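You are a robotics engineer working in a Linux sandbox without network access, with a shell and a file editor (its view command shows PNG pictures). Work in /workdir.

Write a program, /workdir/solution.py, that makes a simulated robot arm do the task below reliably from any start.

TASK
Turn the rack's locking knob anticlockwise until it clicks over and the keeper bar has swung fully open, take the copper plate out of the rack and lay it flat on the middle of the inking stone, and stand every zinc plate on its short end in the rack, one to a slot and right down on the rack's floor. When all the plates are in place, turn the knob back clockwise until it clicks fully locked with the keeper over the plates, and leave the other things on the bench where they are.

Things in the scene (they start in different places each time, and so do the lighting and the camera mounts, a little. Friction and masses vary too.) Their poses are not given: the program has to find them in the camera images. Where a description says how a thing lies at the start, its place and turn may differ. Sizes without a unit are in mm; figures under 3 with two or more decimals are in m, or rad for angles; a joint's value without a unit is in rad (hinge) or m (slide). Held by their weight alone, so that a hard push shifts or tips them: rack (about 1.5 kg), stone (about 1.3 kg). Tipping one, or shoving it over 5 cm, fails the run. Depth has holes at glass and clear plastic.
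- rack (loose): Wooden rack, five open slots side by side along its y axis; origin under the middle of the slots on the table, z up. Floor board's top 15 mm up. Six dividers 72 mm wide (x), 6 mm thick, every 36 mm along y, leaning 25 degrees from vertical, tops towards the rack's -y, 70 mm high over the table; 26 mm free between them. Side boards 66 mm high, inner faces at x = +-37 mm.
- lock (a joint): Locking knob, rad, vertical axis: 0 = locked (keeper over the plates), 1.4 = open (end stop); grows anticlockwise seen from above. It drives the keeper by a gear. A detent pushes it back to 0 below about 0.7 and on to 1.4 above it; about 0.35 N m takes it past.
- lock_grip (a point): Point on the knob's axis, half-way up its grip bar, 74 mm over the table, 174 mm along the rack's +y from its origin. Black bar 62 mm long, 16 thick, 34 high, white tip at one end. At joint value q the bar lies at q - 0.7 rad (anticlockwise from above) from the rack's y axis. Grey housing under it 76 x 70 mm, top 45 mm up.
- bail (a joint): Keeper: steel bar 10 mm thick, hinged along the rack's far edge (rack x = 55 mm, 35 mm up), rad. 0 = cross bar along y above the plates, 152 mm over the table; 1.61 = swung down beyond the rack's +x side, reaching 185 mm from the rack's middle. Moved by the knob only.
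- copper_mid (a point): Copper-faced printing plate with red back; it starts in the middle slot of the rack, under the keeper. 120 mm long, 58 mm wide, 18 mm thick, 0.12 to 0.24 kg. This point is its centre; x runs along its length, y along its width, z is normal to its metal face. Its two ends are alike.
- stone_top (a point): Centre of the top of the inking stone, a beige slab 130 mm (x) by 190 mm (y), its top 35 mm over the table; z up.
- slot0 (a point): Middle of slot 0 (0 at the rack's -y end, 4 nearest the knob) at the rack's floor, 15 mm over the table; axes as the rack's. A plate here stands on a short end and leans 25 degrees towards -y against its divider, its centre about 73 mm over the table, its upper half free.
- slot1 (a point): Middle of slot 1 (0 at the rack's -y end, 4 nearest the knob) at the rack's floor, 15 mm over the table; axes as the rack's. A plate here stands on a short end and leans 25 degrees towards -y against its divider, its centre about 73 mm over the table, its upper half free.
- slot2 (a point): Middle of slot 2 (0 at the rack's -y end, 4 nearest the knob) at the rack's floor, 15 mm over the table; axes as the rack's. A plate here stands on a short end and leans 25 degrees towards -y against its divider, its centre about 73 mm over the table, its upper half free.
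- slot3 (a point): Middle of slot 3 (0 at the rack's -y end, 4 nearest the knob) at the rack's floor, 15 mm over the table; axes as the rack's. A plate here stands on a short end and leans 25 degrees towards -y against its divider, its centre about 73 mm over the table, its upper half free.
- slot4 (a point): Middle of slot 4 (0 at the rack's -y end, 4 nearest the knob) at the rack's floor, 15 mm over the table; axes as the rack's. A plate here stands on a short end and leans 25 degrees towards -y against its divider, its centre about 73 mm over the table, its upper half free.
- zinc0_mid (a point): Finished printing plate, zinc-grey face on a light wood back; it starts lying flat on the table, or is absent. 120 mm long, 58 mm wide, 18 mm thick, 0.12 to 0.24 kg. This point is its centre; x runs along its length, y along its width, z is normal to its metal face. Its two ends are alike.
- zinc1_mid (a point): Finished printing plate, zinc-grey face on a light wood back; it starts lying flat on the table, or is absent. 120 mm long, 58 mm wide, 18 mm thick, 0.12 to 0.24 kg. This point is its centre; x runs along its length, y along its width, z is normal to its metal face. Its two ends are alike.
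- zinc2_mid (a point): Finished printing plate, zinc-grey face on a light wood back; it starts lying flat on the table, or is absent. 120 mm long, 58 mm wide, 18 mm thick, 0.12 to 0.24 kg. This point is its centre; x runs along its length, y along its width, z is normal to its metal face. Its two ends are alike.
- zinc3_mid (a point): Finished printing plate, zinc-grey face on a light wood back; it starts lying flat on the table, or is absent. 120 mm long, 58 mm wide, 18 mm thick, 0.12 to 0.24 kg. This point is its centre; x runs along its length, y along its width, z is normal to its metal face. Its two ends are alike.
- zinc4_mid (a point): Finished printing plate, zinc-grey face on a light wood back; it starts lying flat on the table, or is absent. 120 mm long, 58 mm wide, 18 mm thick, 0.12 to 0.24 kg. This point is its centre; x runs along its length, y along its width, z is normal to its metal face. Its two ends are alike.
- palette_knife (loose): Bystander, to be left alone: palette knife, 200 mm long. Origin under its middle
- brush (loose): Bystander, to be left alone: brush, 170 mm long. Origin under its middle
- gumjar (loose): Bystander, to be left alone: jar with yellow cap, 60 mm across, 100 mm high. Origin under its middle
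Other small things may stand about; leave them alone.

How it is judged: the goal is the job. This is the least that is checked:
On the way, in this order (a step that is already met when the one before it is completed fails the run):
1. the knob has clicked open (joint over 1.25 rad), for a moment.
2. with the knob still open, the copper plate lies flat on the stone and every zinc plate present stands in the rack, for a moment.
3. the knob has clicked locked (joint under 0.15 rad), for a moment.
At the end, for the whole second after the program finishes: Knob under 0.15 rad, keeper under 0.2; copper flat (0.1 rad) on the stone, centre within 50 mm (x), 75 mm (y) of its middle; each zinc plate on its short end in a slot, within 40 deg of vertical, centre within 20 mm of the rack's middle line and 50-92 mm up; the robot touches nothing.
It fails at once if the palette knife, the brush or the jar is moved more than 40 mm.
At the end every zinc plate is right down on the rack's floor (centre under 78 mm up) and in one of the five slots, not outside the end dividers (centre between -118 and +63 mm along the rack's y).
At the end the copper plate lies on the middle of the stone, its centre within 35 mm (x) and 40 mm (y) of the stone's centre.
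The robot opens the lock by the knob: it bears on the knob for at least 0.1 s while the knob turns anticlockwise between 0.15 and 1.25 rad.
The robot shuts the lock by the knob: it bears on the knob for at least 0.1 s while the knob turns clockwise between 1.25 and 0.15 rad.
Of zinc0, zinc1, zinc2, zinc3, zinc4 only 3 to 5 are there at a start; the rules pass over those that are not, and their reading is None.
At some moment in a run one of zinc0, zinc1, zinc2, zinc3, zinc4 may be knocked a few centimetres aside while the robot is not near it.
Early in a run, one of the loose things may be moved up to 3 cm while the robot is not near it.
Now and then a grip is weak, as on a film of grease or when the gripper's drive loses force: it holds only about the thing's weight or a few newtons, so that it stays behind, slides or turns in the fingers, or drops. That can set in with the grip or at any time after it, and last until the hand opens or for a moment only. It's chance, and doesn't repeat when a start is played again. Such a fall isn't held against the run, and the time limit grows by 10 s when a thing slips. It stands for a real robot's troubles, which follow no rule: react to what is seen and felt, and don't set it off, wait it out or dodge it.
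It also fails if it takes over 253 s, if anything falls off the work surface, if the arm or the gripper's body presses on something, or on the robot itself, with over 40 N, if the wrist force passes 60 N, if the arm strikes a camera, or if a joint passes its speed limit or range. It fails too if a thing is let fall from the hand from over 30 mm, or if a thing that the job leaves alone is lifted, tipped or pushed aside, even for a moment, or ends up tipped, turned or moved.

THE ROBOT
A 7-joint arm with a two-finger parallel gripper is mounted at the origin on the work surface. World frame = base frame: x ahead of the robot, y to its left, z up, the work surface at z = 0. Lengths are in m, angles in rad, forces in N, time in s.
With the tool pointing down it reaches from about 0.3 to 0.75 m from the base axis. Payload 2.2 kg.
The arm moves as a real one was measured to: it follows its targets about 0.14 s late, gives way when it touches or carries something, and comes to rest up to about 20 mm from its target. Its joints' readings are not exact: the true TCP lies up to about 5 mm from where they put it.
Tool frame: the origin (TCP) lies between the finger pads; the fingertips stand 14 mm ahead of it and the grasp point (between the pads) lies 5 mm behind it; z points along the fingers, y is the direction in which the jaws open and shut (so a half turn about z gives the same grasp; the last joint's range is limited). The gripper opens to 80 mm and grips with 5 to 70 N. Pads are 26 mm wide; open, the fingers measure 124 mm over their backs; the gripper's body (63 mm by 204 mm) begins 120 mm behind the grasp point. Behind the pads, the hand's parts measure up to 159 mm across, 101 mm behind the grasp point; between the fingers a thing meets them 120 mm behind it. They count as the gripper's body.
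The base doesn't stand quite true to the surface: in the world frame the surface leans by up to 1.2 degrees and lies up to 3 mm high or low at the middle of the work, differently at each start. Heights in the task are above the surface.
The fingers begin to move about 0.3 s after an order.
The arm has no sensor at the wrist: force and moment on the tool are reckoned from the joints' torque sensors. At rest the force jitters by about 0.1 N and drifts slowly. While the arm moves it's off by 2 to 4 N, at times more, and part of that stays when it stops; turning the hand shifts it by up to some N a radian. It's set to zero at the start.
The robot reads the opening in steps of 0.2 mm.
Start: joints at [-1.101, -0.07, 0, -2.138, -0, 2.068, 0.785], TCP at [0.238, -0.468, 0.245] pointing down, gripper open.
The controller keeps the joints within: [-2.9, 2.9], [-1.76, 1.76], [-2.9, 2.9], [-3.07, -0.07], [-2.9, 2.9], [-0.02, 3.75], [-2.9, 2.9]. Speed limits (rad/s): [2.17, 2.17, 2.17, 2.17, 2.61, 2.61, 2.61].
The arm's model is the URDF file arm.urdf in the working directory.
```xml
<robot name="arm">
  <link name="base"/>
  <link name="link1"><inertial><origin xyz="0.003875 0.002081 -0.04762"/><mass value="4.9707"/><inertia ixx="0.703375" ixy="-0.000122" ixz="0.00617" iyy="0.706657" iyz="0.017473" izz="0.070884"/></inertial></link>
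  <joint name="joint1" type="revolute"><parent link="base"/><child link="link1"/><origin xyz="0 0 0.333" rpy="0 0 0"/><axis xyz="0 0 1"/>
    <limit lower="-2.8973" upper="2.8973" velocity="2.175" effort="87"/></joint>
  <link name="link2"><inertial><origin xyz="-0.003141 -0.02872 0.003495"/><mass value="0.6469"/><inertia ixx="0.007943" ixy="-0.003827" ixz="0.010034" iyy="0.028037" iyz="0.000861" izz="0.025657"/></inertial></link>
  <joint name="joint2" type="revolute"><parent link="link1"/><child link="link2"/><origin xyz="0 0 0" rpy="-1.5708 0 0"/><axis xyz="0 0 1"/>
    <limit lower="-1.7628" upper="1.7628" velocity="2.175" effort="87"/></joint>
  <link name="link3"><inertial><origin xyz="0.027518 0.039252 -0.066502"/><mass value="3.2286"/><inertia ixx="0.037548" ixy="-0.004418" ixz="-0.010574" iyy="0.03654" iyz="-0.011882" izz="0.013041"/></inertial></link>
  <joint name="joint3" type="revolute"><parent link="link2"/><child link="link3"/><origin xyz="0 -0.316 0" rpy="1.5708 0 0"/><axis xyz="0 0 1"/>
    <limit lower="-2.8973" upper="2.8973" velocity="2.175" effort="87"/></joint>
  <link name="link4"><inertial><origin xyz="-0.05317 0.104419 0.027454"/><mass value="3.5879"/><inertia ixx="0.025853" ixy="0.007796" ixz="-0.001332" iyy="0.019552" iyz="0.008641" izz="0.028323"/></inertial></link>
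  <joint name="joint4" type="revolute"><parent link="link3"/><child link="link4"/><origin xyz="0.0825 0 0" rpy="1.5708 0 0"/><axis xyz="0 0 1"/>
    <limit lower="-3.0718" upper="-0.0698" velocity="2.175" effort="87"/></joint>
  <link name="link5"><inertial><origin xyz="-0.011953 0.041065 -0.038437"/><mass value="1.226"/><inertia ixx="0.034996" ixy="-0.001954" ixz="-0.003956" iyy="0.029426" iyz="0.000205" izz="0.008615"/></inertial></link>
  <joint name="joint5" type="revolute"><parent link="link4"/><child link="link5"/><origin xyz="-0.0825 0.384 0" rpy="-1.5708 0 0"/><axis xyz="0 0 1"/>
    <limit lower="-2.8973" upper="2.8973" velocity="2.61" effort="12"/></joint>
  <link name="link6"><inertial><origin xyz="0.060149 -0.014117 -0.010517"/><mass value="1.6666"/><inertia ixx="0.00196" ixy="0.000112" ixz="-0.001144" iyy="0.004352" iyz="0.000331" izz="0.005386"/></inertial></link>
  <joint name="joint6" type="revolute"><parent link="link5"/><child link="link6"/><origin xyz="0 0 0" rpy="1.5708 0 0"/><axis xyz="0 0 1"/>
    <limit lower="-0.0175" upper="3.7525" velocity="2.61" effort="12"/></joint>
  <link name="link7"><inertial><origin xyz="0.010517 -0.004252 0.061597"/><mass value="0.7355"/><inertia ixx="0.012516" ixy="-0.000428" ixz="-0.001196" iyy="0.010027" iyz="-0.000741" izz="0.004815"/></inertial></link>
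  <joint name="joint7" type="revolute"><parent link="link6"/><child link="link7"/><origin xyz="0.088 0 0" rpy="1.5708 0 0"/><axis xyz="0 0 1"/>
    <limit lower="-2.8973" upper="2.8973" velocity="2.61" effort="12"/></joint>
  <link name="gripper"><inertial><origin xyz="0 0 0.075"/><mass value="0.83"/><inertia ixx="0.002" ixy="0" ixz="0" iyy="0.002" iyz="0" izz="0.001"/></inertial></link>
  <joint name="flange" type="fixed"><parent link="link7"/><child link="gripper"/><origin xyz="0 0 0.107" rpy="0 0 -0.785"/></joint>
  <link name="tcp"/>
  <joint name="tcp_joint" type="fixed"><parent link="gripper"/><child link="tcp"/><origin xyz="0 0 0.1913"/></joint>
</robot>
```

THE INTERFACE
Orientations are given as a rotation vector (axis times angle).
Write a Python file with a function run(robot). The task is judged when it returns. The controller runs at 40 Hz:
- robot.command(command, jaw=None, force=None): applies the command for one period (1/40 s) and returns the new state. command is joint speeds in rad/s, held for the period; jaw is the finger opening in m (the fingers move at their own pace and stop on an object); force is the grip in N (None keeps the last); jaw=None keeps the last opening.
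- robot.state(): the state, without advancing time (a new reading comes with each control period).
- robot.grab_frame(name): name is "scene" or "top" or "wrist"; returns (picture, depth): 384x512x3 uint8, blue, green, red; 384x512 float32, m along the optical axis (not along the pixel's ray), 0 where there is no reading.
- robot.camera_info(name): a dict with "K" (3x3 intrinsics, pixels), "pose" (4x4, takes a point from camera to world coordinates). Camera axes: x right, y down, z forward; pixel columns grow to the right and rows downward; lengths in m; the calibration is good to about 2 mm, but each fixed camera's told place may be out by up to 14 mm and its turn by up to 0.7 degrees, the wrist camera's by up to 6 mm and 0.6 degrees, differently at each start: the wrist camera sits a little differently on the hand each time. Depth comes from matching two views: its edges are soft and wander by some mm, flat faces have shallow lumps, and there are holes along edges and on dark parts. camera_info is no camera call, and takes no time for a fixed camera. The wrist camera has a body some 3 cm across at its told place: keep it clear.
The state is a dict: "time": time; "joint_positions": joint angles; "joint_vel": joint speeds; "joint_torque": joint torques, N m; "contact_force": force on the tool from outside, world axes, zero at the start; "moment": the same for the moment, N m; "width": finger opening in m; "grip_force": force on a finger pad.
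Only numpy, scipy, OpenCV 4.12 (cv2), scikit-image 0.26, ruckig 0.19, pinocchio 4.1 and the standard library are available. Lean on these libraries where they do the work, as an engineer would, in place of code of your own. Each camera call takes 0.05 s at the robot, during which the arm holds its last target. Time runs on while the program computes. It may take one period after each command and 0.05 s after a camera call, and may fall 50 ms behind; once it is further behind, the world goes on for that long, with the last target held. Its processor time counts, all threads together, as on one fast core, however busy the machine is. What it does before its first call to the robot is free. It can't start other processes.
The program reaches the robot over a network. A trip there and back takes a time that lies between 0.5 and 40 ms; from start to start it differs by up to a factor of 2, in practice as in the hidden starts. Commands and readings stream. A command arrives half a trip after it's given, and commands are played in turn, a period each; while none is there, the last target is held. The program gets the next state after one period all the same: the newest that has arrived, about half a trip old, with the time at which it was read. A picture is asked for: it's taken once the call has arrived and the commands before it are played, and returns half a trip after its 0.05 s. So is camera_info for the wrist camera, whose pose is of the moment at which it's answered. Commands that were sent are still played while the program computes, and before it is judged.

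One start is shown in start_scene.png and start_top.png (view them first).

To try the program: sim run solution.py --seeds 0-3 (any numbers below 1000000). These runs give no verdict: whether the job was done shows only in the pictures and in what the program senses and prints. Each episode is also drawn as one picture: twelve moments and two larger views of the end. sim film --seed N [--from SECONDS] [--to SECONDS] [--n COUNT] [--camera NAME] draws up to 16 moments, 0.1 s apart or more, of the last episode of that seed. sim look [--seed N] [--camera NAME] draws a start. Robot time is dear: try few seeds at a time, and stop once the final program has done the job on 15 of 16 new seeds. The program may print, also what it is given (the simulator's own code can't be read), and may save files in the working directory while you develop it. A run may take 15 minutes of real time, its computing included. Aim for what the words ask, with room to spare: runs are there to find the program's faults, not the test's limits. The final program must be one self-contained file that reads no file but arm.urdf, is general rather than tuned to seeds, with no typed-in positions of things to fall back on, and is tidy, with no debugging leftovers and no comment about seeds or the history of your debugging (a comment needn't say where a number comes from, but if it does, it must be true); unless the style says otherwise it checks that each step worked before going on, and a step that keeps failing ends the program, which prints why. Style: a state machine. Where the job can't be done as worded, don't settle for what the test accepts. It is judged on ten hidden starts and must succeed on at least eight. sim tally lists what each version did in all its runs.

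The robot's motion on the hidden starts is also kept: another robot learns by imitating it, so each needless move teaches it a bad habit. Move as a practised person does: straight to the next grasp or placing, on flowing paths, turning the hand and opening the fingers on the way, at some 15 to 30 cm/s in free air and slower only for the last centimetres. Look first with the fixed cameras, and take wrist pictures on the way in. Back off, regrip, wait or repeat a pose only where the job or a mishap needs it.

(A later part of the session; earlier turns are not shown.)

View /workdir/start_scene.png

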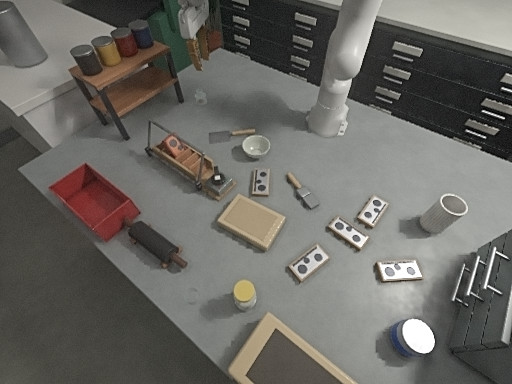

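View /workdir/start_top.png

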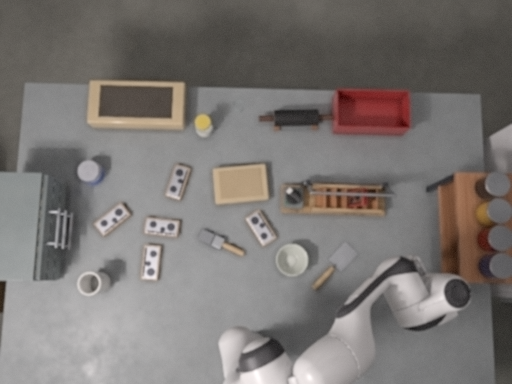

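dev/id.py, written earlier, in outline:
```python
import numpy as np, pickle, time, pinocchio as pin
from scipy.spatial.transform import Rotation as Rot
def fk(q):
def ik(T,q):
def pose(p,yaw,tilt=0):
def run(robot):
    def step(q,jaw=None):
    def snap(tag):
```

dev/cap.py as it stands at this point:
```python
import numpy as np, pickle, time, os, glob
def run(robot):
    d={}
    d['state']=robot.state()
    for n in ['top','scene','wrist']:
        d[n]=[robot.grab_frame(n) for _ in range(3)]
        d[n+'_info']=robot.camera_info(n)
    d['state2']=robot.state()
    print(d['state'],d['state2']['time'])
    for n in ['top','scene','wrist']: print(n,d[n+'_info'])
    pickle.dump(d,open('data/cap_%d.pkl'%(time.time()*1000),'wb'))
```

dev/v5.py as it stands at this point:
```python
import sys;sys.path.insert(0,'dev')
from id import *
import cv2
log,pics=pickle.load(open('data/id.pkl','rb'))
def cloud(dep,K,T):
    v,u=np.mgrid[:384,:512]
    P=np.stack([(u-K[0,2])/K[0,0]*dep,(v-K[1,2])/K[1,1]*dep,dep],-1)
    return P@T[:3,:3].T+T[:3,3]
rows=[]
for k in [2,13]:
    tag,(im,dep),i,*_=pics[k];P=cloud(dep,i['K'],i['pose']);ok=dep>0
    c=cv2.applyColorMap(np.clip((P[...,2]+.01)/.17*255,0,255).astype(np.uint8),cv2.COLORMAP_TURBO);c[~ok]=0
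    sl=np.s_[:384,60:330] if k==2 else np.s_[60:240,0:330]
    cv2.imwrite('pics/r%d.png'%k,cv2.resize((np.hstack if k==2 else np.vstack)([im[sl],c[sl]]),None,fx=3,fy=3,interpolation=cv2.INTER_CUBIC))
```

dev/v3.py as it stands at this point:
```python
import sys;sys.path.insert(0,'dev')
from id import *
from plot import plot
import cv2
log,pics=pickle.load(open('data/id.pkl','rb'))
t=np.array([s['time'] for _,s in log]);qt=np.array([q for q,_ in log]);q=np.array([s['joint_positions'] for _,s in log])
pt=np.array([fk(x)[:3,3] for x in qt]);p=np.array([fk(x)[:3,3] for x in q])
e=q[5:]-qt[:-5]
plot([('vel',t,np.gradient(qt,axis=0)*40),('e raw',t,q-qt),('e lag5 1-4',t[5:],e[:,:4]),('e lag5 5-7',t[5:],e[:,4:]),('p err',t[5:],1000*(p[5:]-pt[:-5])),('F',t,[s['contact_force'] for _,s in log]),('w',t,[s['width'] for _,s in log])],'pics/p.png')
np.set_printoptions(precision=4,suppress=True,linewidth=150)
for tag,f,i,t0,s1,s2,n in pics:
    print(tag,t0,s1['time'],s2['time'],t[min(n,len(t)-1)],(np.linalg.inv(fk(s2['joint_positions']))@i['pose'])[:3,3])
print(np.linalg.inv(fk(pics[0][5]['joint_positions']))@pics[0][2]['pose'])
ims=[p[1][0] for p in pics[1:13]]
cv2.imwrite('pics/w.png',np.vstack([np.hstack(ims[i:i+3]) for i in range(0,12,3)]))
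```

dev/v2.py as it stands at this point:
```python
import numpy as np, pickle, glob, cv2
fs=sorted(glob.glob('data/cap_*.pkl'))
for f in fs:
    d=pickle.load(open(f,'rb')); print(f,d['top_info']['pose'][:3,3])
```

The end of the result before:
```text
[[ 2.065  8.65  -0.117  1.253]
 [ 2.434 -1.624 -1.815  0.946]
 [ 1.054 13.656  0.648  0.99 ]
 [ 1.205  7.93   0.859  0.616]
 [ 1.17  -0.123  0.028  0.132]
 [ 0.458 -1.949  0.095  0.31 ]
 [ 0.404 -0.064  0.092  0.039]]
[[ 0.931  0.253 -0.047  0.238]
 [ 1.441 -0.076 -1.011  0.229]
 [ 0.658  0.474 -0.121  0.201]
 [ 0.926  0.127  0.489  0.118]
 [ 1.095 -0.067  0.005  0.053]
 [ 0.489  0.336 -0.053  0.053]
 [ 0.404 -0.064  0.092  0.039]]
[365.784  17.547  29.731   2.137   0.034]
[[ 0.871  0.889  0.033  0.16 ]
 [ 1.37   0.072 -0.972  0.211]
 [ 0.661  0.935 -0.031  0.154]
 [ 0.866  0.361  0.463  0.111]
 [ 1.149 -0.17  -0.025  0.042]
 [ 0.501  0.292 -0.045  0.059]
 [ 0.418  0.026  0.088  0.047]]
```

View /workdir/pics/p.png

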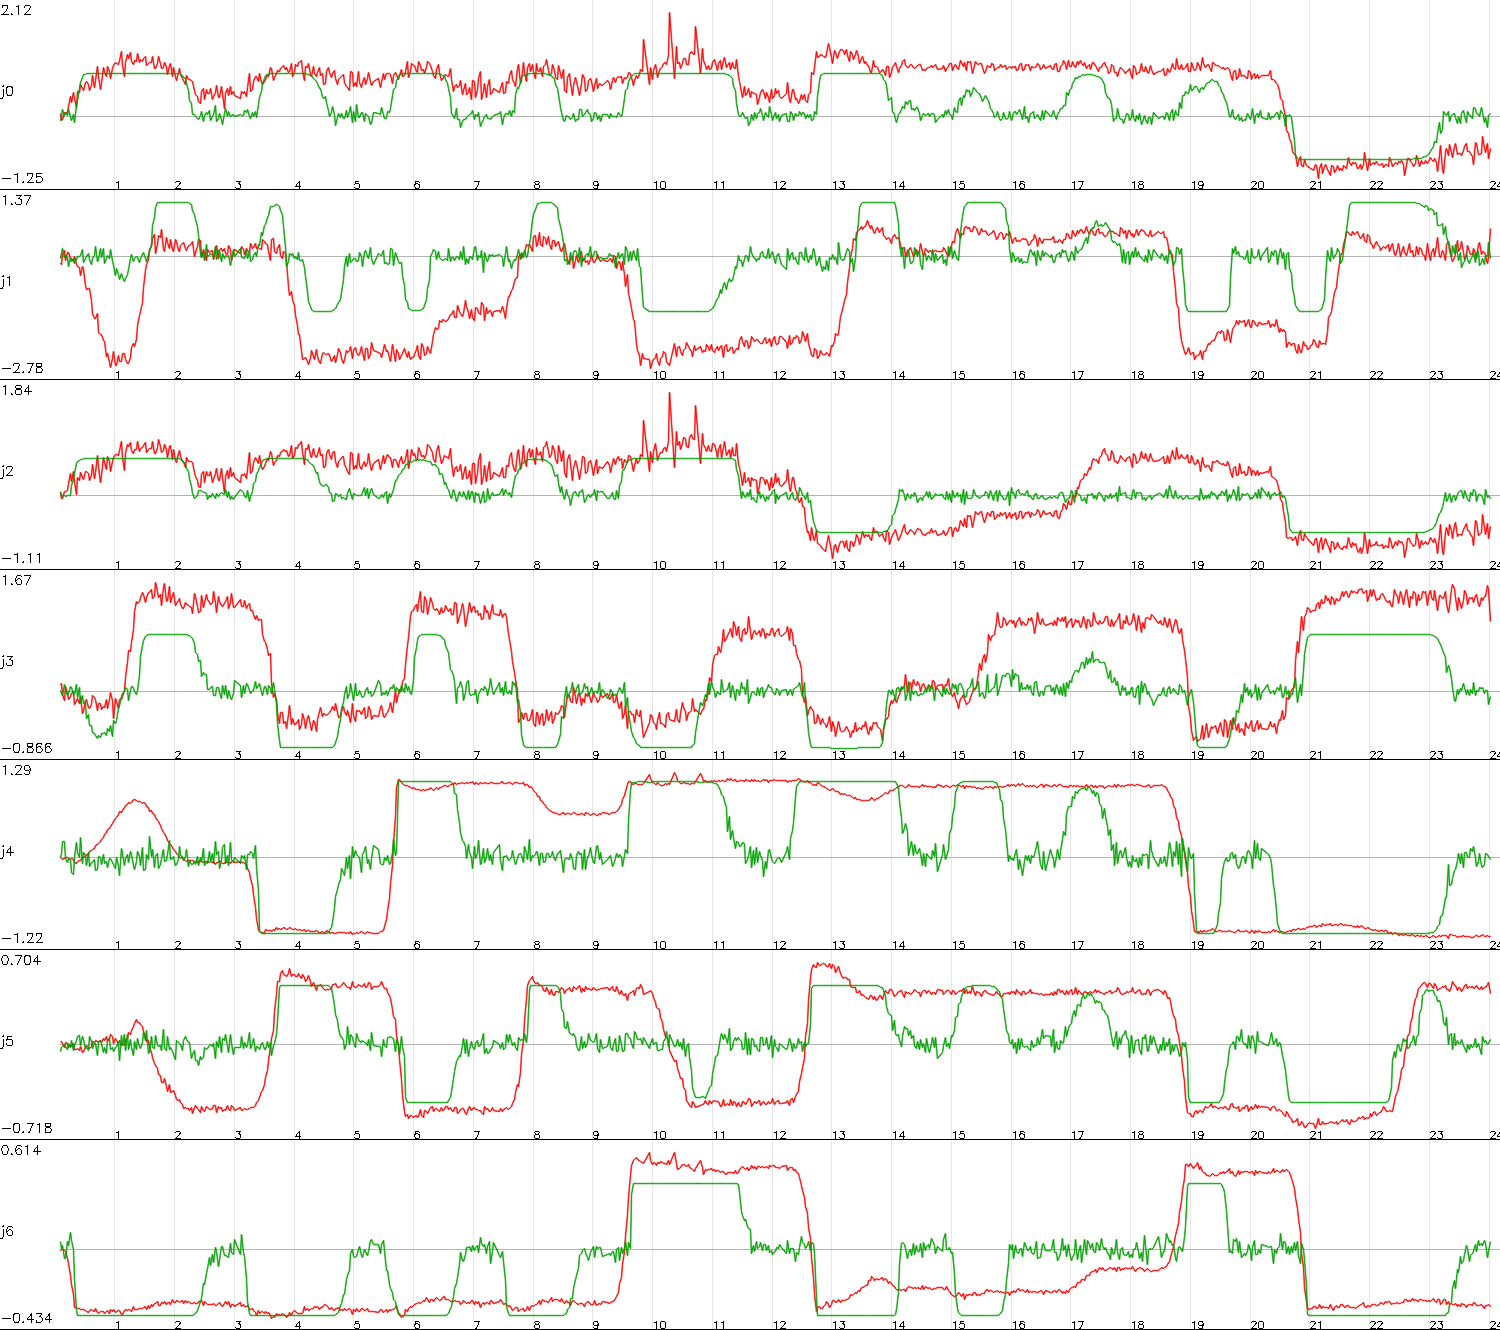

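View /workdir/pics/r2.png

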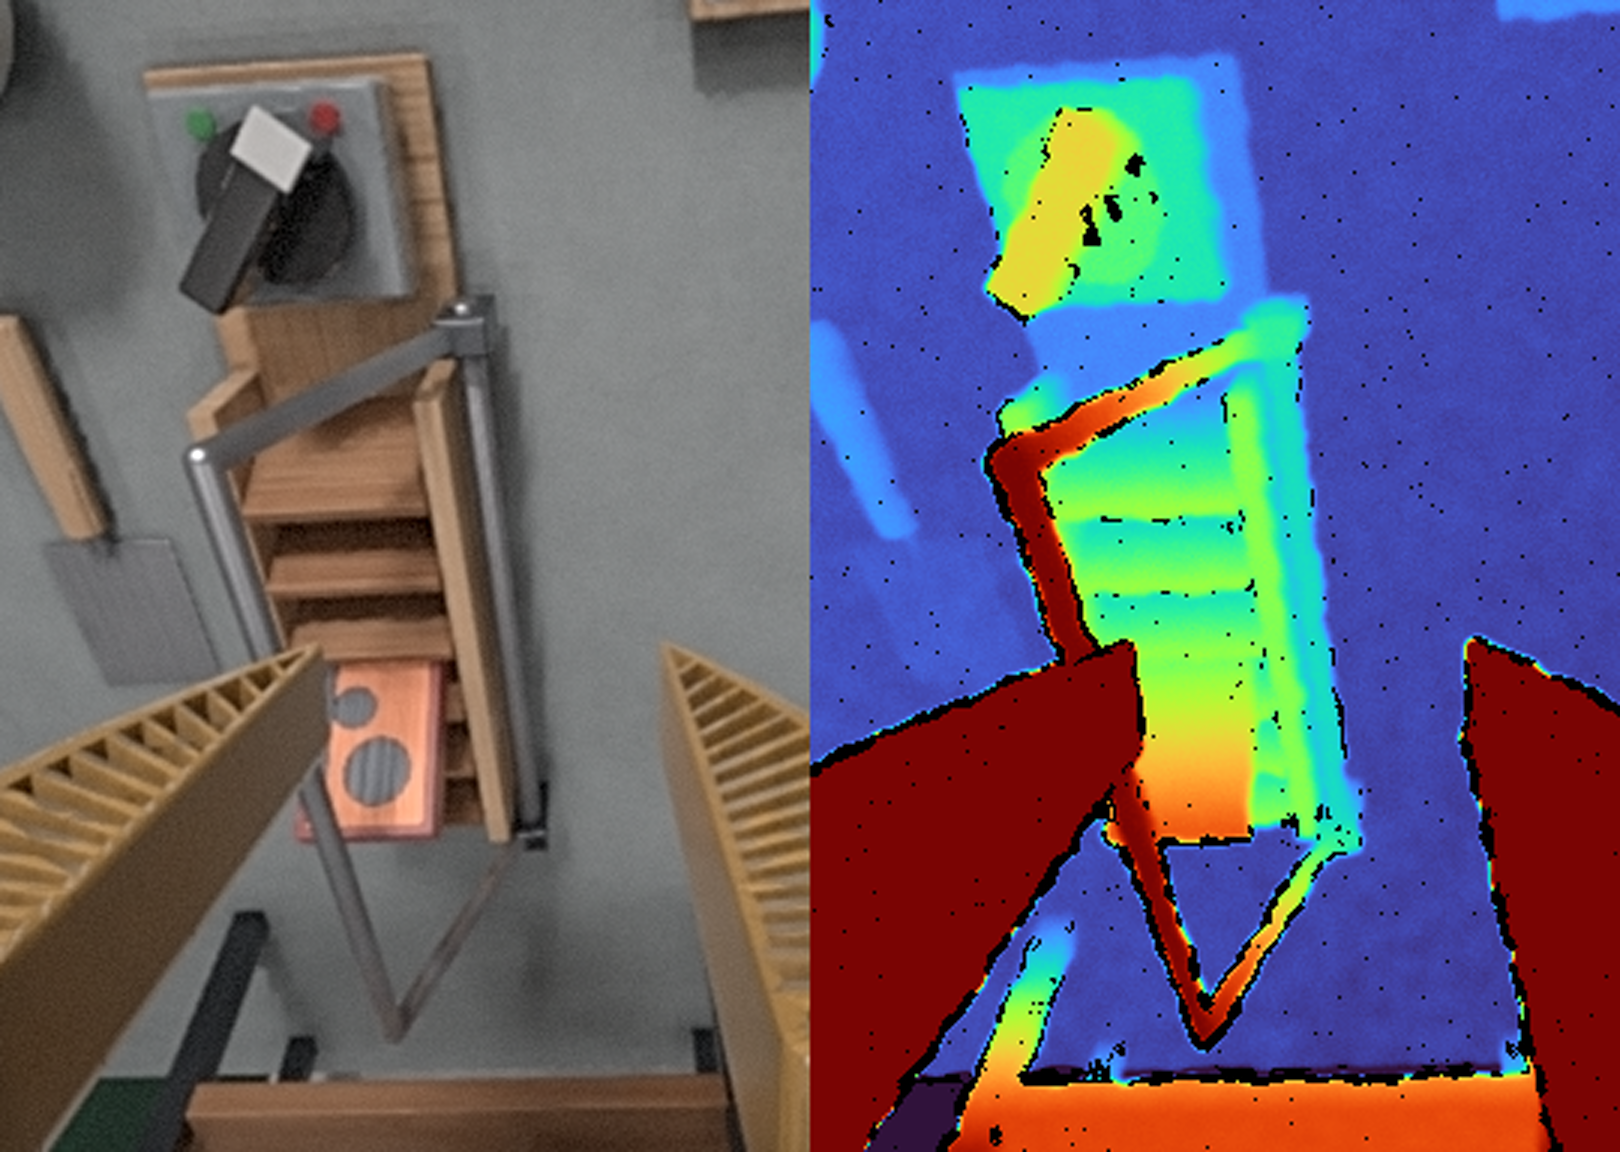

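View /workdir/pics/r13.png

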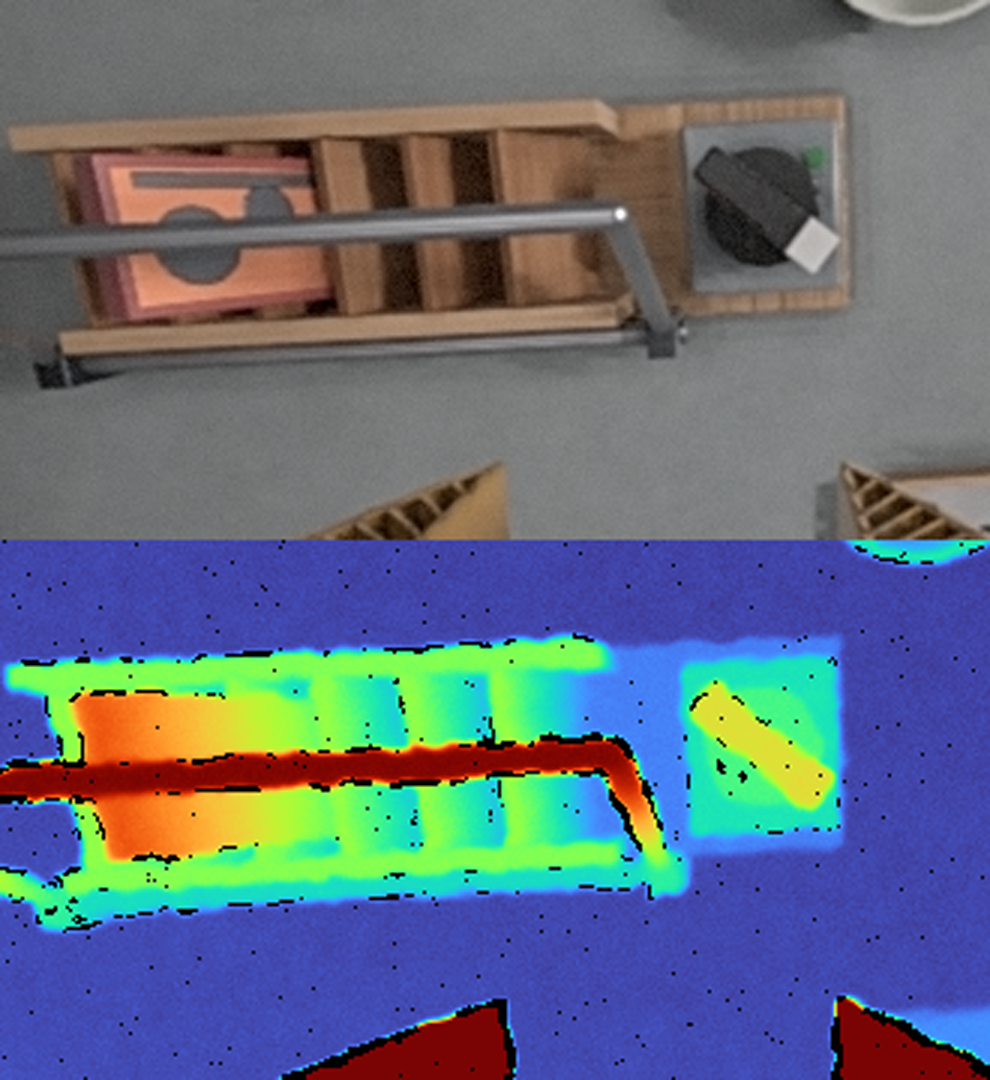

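```bash
cd /workdir; cat > dev/v6.py <<'E'
import sys;sys.path.insert(0,'dev')
from id import *
import cv2
np.set_printoptions(precision=4,suppress=True,linewidth=150)
log,pics=pickle.load(open('data/id.pkl','rb'))
def cloud(dep,K,T):
    v,u=np.mgrid[:384,:512]
    P=np.stack([(u-K[0,2])/K[0,0]*dep,(v-K[1,2])/K[1,1]*dep,dep],-1)
    return P@T[:3,:3].T+T[:3,3]
def view(P,C,a,b,ra,rb,s=3.5):
    im=np.full((int((rb[1]-rb[0])*s),int((ra[1]-ra[0])*s),3),255,np.uint8)
    for g in range(-300,300,10):
        c=(200,200,200) if g%50 else (120,120,120)
        x=int((g-ra[0])*s);y=int((rb[1]-g)*s);cv2.line(im,(x,0),(x,9999),c);cv2.line(im,(0,y),(9999,y),c)
        if g%50==0:cv2.putText(im,str(g),(x,12),0,.4,(0,0,0));cv2.putText(im,str(g),(0,y),0,.4,(0,0,0))
    for p,c in zip(P*1000,C):cv2.circle(im,(int((p[a]-ra[0])*s),int((rb[1]-p[b])*s)),1,tuple(int(x) for x in c),-1)
    return im
if __name__=='__main__':
  out=[]
  for k in [2,13]:
    tag,(im,dep),i,*_=pics[k];P=cloud(dep,i['K'],i['pose']);ok=dep>.21;P=P[ok];C=im[ok]
    t=(np.abs(P[:,2])<.015);
    for th in (.01,.004,.002):
        c=np.linalg.lstsq(np.c_[P[t,:2],np.ones(t.sum())],P[t,2],rcond=None)[0];t=np.abs(P[:,2]-P[:,:2]@c[:2]-c[2])<th
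    print(c)
    n=np.r_[-c[:2],1];n/=np.linalg.norm(n);R=Rot.align_vectors([[0,0,1]],[n])[0].as_matrix();P=(P-[0,0,c[2]])@R.T
    near=(np.abs(P[:,0]-.47)<.12)&(P[:,1]>-.42)&(P[:,1]<.05)
    bar=P[near&(P[:,2]>.15)&(P[:,2]<.16)];d=np.linalg.svd(bar[:,:2]-bar[:,:2].mean(0),full_matrices=False)[2][0];d*=np.sign(d[1])
    kn=P[near&(P[:,2]>.087)&(P[:,2]<.095)&(P[:,1]>bar[:,1].max()+.02)];kc=np.array(cv2.minAreaRect(kn[:,:2].astype(np.float32))[0]);print(d,kc,np.median(kn[:,2]))
    R=np.array([[d[1],-d[0],0],[d[0],d[1],0],[0,0,1]]);Q=(P-np.r_[kc-.174*d,0])@R.T
    s=(np.abs(Q[:,0])<.08)&(np.abs(Q[:,1]-.03)<.22)&(Q[:,2]>.005)&(Q[:,2]<.17);Q=Q[s];C=C[s];o=np.argsort(Q[:,2]);Q=Q[o];C=C[o]
    H=cv2.applyColorMap(np.clip(Q[:,2]/.16*255,0,255).astype(np.uint8)[:,None],cv2.COLORMAP_TURBO)[:,0]
    mid=np.abs(Q[:,0])<.028
    out+= [view(Q,H,1,0,(-190,240),(-60,80)),view(Q[mid],H[mid],1,2,(-190,240),(0,165))]
  cv2.imwrite('pics/p.png',np.vstack(out))
  out=[]
  for k in [0,4,12]:
    tag,(im,dep),i,t0,s1,s2,n=pics[k];P=cloud(dep,i['K'],np.linalg.inv(fk(s2['joint_positions']))@i['pose']);ok=(dep>0)&(dep<.215);P=P[ok];print(s2['width'])
    H=cv2.applyColorMap(np.clip((P[:,0]+.02)/.05*255,0,255).astype(np.uint8)[:,None],cv2.COLORMAP_TURBO)[:,0]
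    out.append(np.hstack([view(P,H,1,2,(-90,90),(-130,30),3),view(P,H,0,2,(-50,50),(-130,30),3)]))
  cv2.imwrite('pics/q.png',np.vstack(out))
E
python dev/v6.py
```

View /workdir/pics/p.png

View /workdir/pics/q.png

```text
[-0.0071  0.0045  0.008 ]
[-0.0448  0.999 ] [ 0.4064 -0.1852] 0.08938961264816342
[ 0.0054 -0.0026 -0.0005]
[-0.0103  0.9999] [0. 0.] nan
numpy/_core/fromnumeric.py:3860: RuntimeWarning: Mean of empty slice.
  return _methods._mean(a, axis=axis, dtype=dtype,
numpy/_core/_methods.py:144: RuntimeWarning: invalid value encountered in scalar divide
  ret = ret.dtype.type(ret / rcount)
Traceback (most recent call last):
  File "/workdir/dev/v6.py", line 32, in <module>
    H=cv2.applyColorMap(np.clip(Q[:,2]/.16*255,0,255).astype(np.uint8)[:,None],cv2.COLORMAP_TURBO)[:,0]
      ~~~~~~~~~~~~~~~~~~~~~~~~~~~~~~~~~~~~~~~~~~~~~~~~~~~~~~~~~~~~~~~~~~~~~~~~~~~~~~~~~~~~~~~~~~~~^^^^^
TypeError: 'NoneType' object is not subscriptable
```

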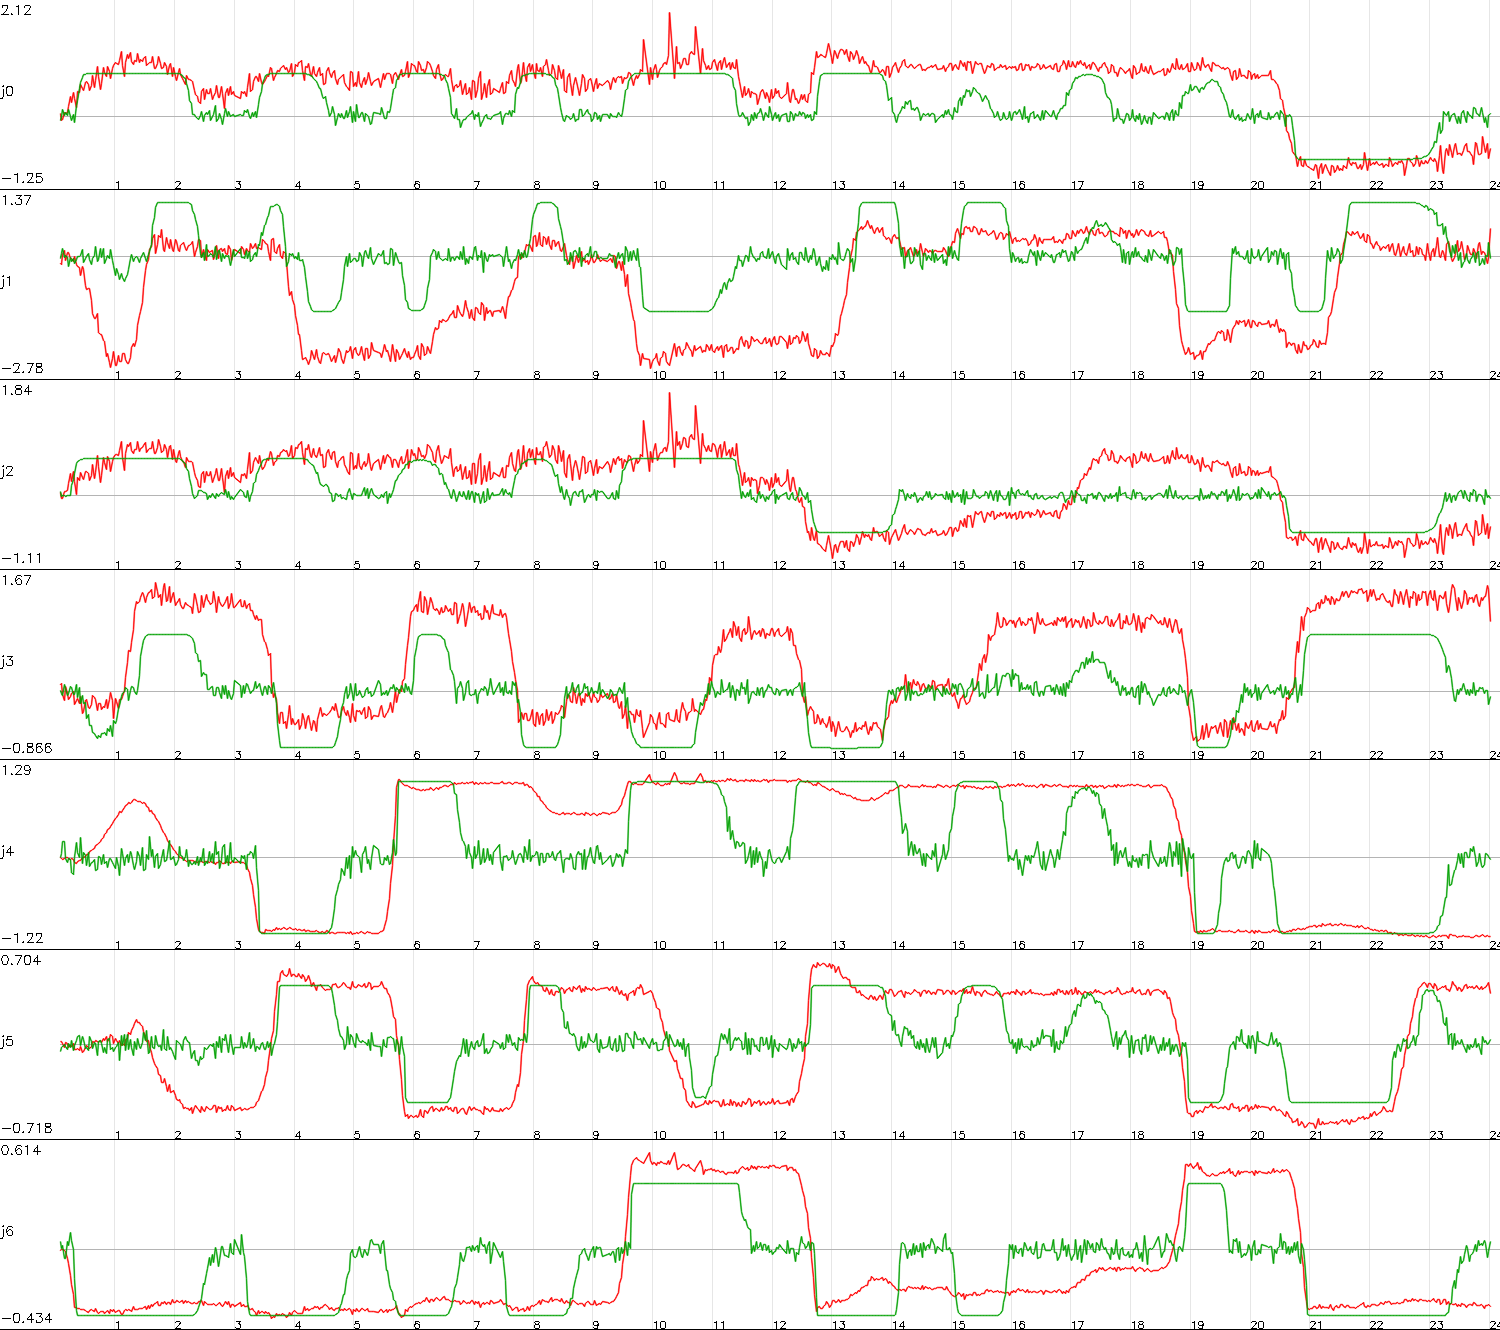

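```text
The path /workdir/pics/q.png does not exist. Please provide a valid path.
```

```bash
cd /workdir; sed -i 's/near=(np.abs(P\[:,0\]-.47)<.12)&(P\[:,1\]>-.42)&(P\[:,1\]<.05)/near=(np.abs(P[:,0]-.41)<.05)\&(P[:,1]>-.5)\&(P[:,1]<-.13)/; s/(P\[:,2\]>.087)/(P[:,2]>.085)/' dev/v6.py; python dev/v6.py
```

View /workdir/pics/p.png

View /workdir/pics/q.png

```text
[-0.0071  0.0045  0.008 ]
[-0.0282  0.9996] [ 0.4057 -0.1852] 0.0892769101480009
[ 0.0054 -0.0026 -0.0005]
[-0.0314  0.9995] [ 0.4101 -0.184 ] 0.08887244863170099
0.080472
0.05796
0.000504
```

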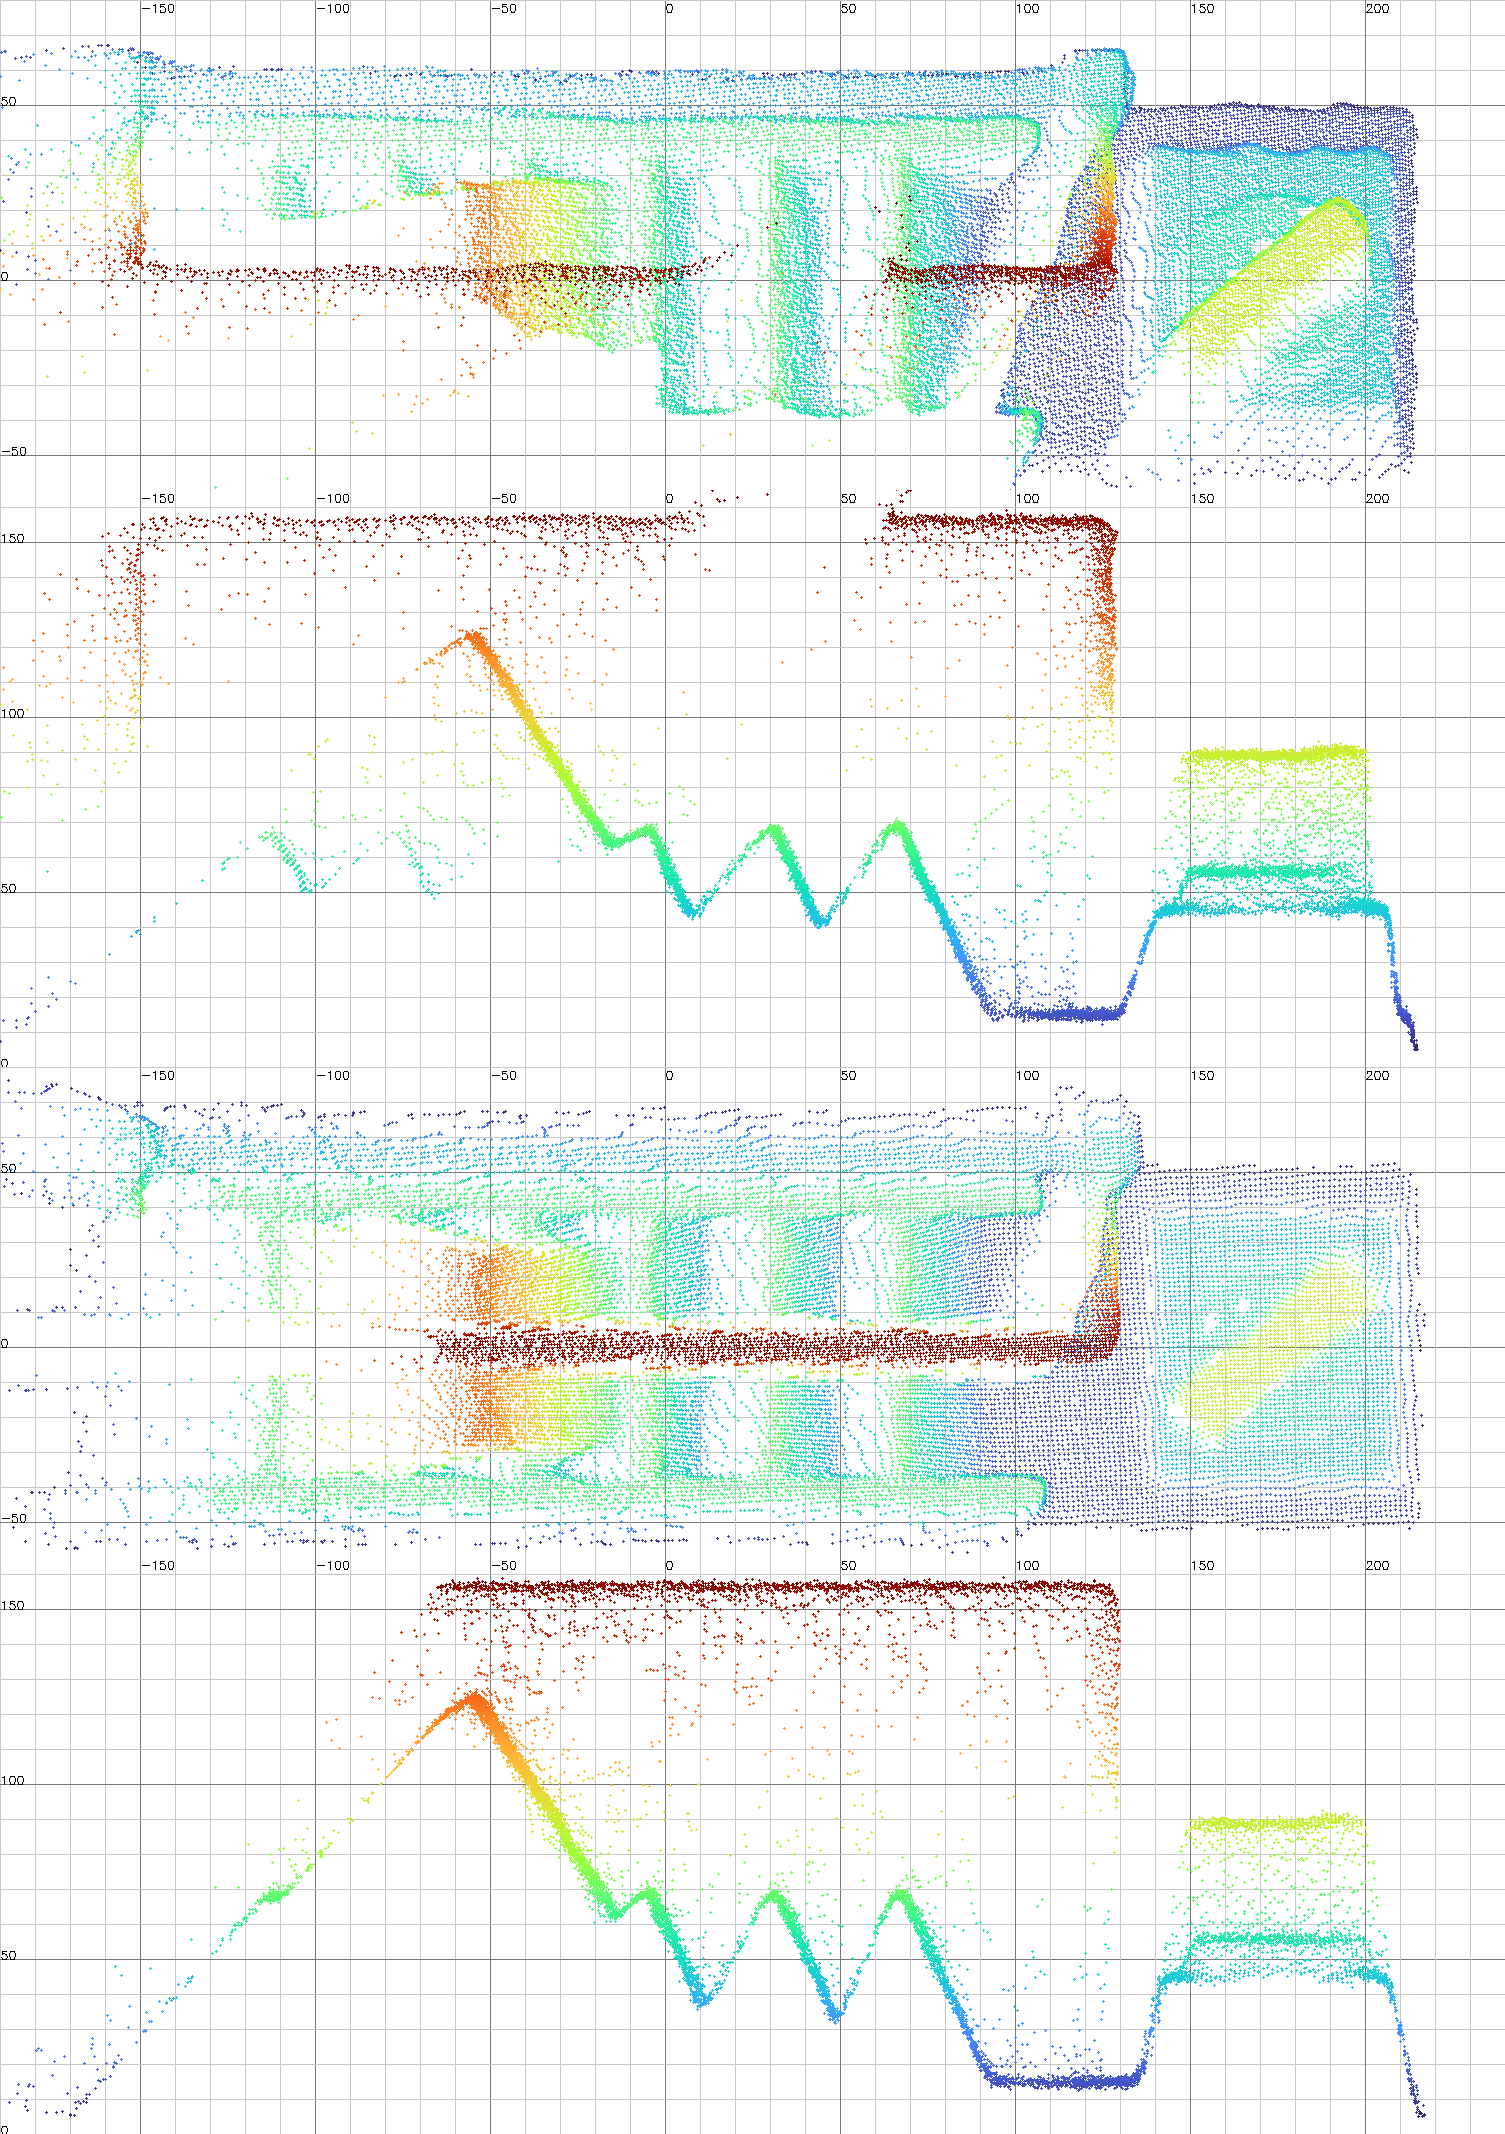

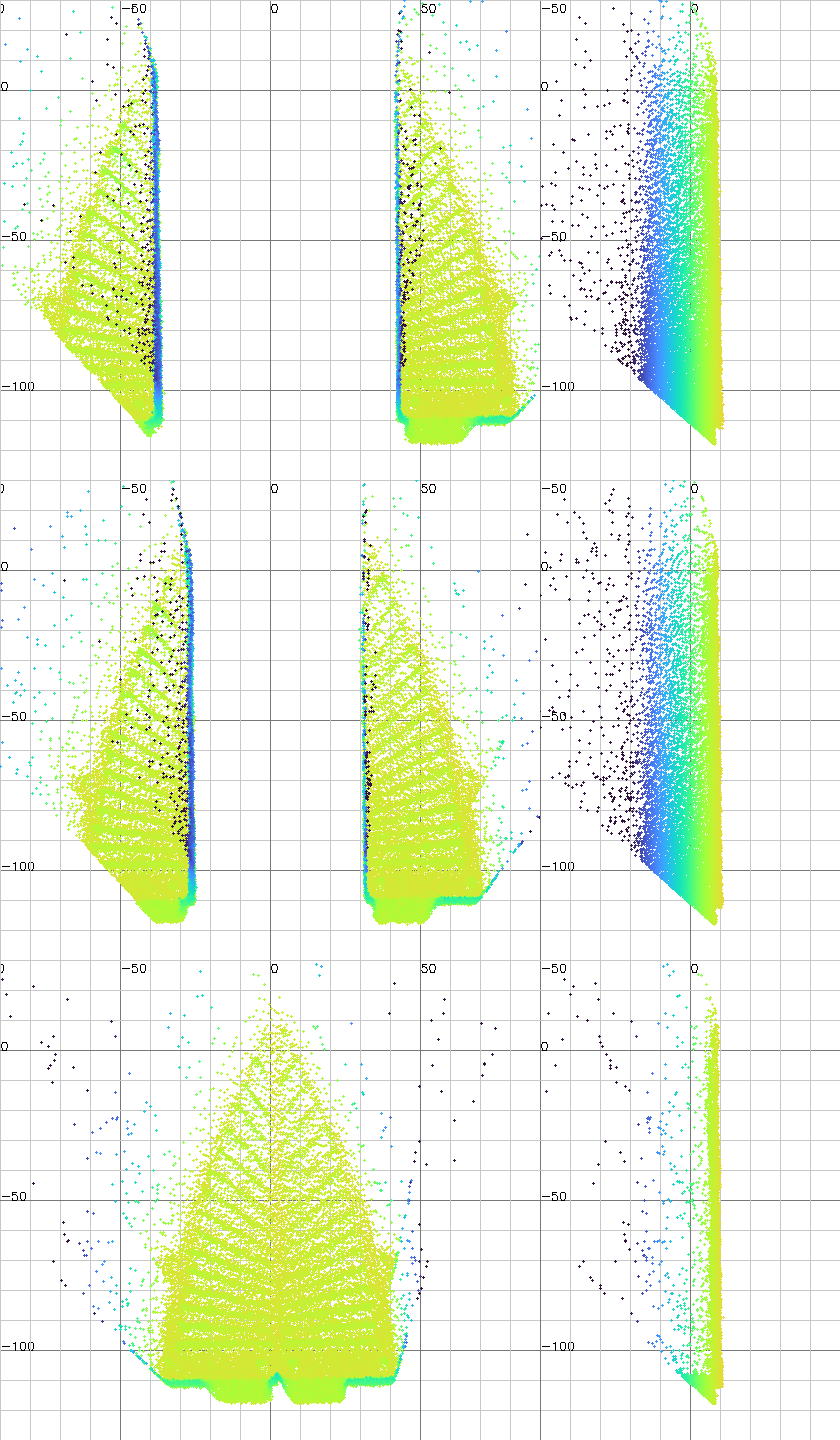

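```bash
cd /workdir; sed -i 's/^    print.*//; s/^    for n in .*print.*//; s/range(3)/range(1)/' dev/cap.py; sim run dev/cap.py --seeds 6-25 | tail -1; cat > dev/v7.py <<'E'
import sys;sys.path.insert(0,'dev')
from v6 import *
import glob
rows=[];crops=[]
for f in sorted(glob.glob('data/cap_*.pkl')):
    d=pickle.load(open(f,'rb'));im,dep=d['wrist'][0];i=d['wrist_info'];M=np.linalg.inv(fk(d['state2']['joint_positions']))@i['pose']
    P=cloud(dep,i['K'],M)[(dep>0)&(dep<.2)]*1000
    x,y,z=P.T
    s=(np.abs(y)>52)&(np.abs(y)<62)&(z<-60)&(z>-100);x0=np.percentile(x[s],60)
    s=(y<-30)&(y>-50)&(z<-20)&(z>-90)&(x<x0-5)&(x>x0-18);y0=np.median(y[s])+40.2
    cl=np.polyfit(z[s],y[s],1)[0]
    s=(y>30)&(y<50)&(z<-20)&(z>-90)&(x<x0-5)&(x>x0-18);y1=np.median(y[s])-40.2
    f_=np.abs(x-x0)<1.5
    cs=np.polyfit(z[f_&(z>-100)&(z<-10)],x[f_&(z>-100)&(z<-10)],1)[0]
    ws=[]
    for zz in range(-55,-14,5):
        b=f_&(np.abs(z-zz)<1);ws.append(np.percentile(y[b],98)-np.percentile(y[b],2))
    b=f_&(y-y0>68)&(y-y0<76)
    rows.append([x0,y0,y1,np.mean(ws),np.polyfit(range(-55,-14,5),ws,1)[0],np.percentile(z[b],.5),cl*57,cs*57]);print(np.round(rows[-1],2))
r=np.array(rows);print(r.mean(0),r.std(0),np.polyfit(r[:,3],r[:,5],1))
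# exposure time
t=np.array([s['time'] for _,s in log]);q=np.array([s['joint_positions'] for _,s in log])
M=np.linalg.inv(fk(pics[0][5]['joint_positions']))@pics[0][2]['pose']
for k in [4,5,6,7,8]:
  tag,(im,dep),i,t0,s1,s2,n=pics[k];tt=np.insert(t,n,s1['time']);qq=np.insert(q,n,s1['joint_positions'],0);o=[]
  for back in (0,.025,.05):
    qi=np.array([np.interp(s1['time']-back,tt,qq[:,j]) for j in range(7)]);P=cloud(dep,i['K'],fk(qi)@M)[dep>.22]
    s=(P[:,2]>.034)&(P[:,2]<.046)&(np.abs(P[:,0]-.56)<.03)&(P[:,1]>-.03)&(P[:,1]<.25);o.append(np.percentile(P[s,1],1))
  print(tag,np.array(o)*1000)
E
python dev/v7.py
```

```text
20 run
[   7.53    1.13    0.85  127.62   -0.65 -109.      0.52   -0.2 ]
[  12.21    0.78    0.58  124.77   -0.66 -112.04   -0.33   -0.43]
[   9.57   -3.5    -3.64  124.84   -0.69 -110.66   -0.14   -0.39]
[   8.63    2.7     2.49  124.99   -0.62 -110.91   -0.59   -0.29]
[  16.44    1.99    1.64  127.67   -0.68 -121.86   -0.12   -0.27]
[  13.77    1.12    0.35  127.     -0.65 -117.84   -0.06   -0.49]
[  10.48   -1.69   -2.09  124.1    -0.69 -111.29    0.59   -0.31]
[  11.72    2.43    2.08  123.08   -0.67 -114.09   -0.35   -0.47]
[  11.63   -1.41   -1.36  125.41   -0.73 -111.16   -0.05   -0.53]
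[  11.6     2.74    2.57  124.16   -0.7  -111.73    0.17   -0.04]
[   8.56   -3.22   -3.29  127.11   -0.65 -106.44   -0.38   -0.47]
[  12.01    3.94    2.98  122.12   -0.7  -113.33    0.1    -0.12]
[  13.52   -0.03    0.01  122.63   -0.71 -113.11   -0.13   -0.26]
[   7.11    1.8     1.65  128.66   -0.62 -107.81    0.43   -0.43]
[   8.3    -1.07   -0.72  126.72   -0.59 -112.59    0.17   -0.32]
[  13.09   -4.74   -5.11  122.69   -0.7  -113.54    0.03   -0.63]
[   9.24    2.08    1.84  125.44   -0.66 -110.74   -0.41   -0.11]
[  15.2    -0.67   -0.88  123.77   -0.74 -113.92    0.19   -0.22]
[   8.2     1.09    1.22  123.65   -0.68 -113.59   -0.05   -0.25]
[  10.43   -2.3    -2.84  126.08   -0.68 -110.03   -0.15    0.01]
[  12.49    1.03    0.52  122.77   -0.75 -112.23   -0.63   -0.52]
[  13.97    0.83    0.11  124.39   -0.72 -112.1     0.25   -0.24]
[   9.92    1.65    0.85  125.31   -0.65 -108.4     0.08   -0.16]
[  10.32    0.63    0.92  123.64   -0.71 -114.49    0.21   -0.5 ]
[  16.43   -3.98   -4.13  125.86   -0.73 -107.96   -0.23   -0.27]
[   8.54   -3.52   -3.26  127.03   -0.65 -109.7    -0.19   -0.17]
[  11.1892   -0.0073   -0.2561  125.0574   -0.6804 -111.9446   -0.0417   -0.3101] [2.6027 2.3368 2.2454 1.7576 0.038  3.1351 0.3061 0.1623] [   0.3677 -157.9327]
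rest [35.4811 35.4822 35.4901]
mv [44.9851 41.1566 37.3865]
mv [49.562  43.8988 38.0477]
mv [51.3165 46.5987 42.0343]
rest [86.0848 86.0839 86.0829]
```

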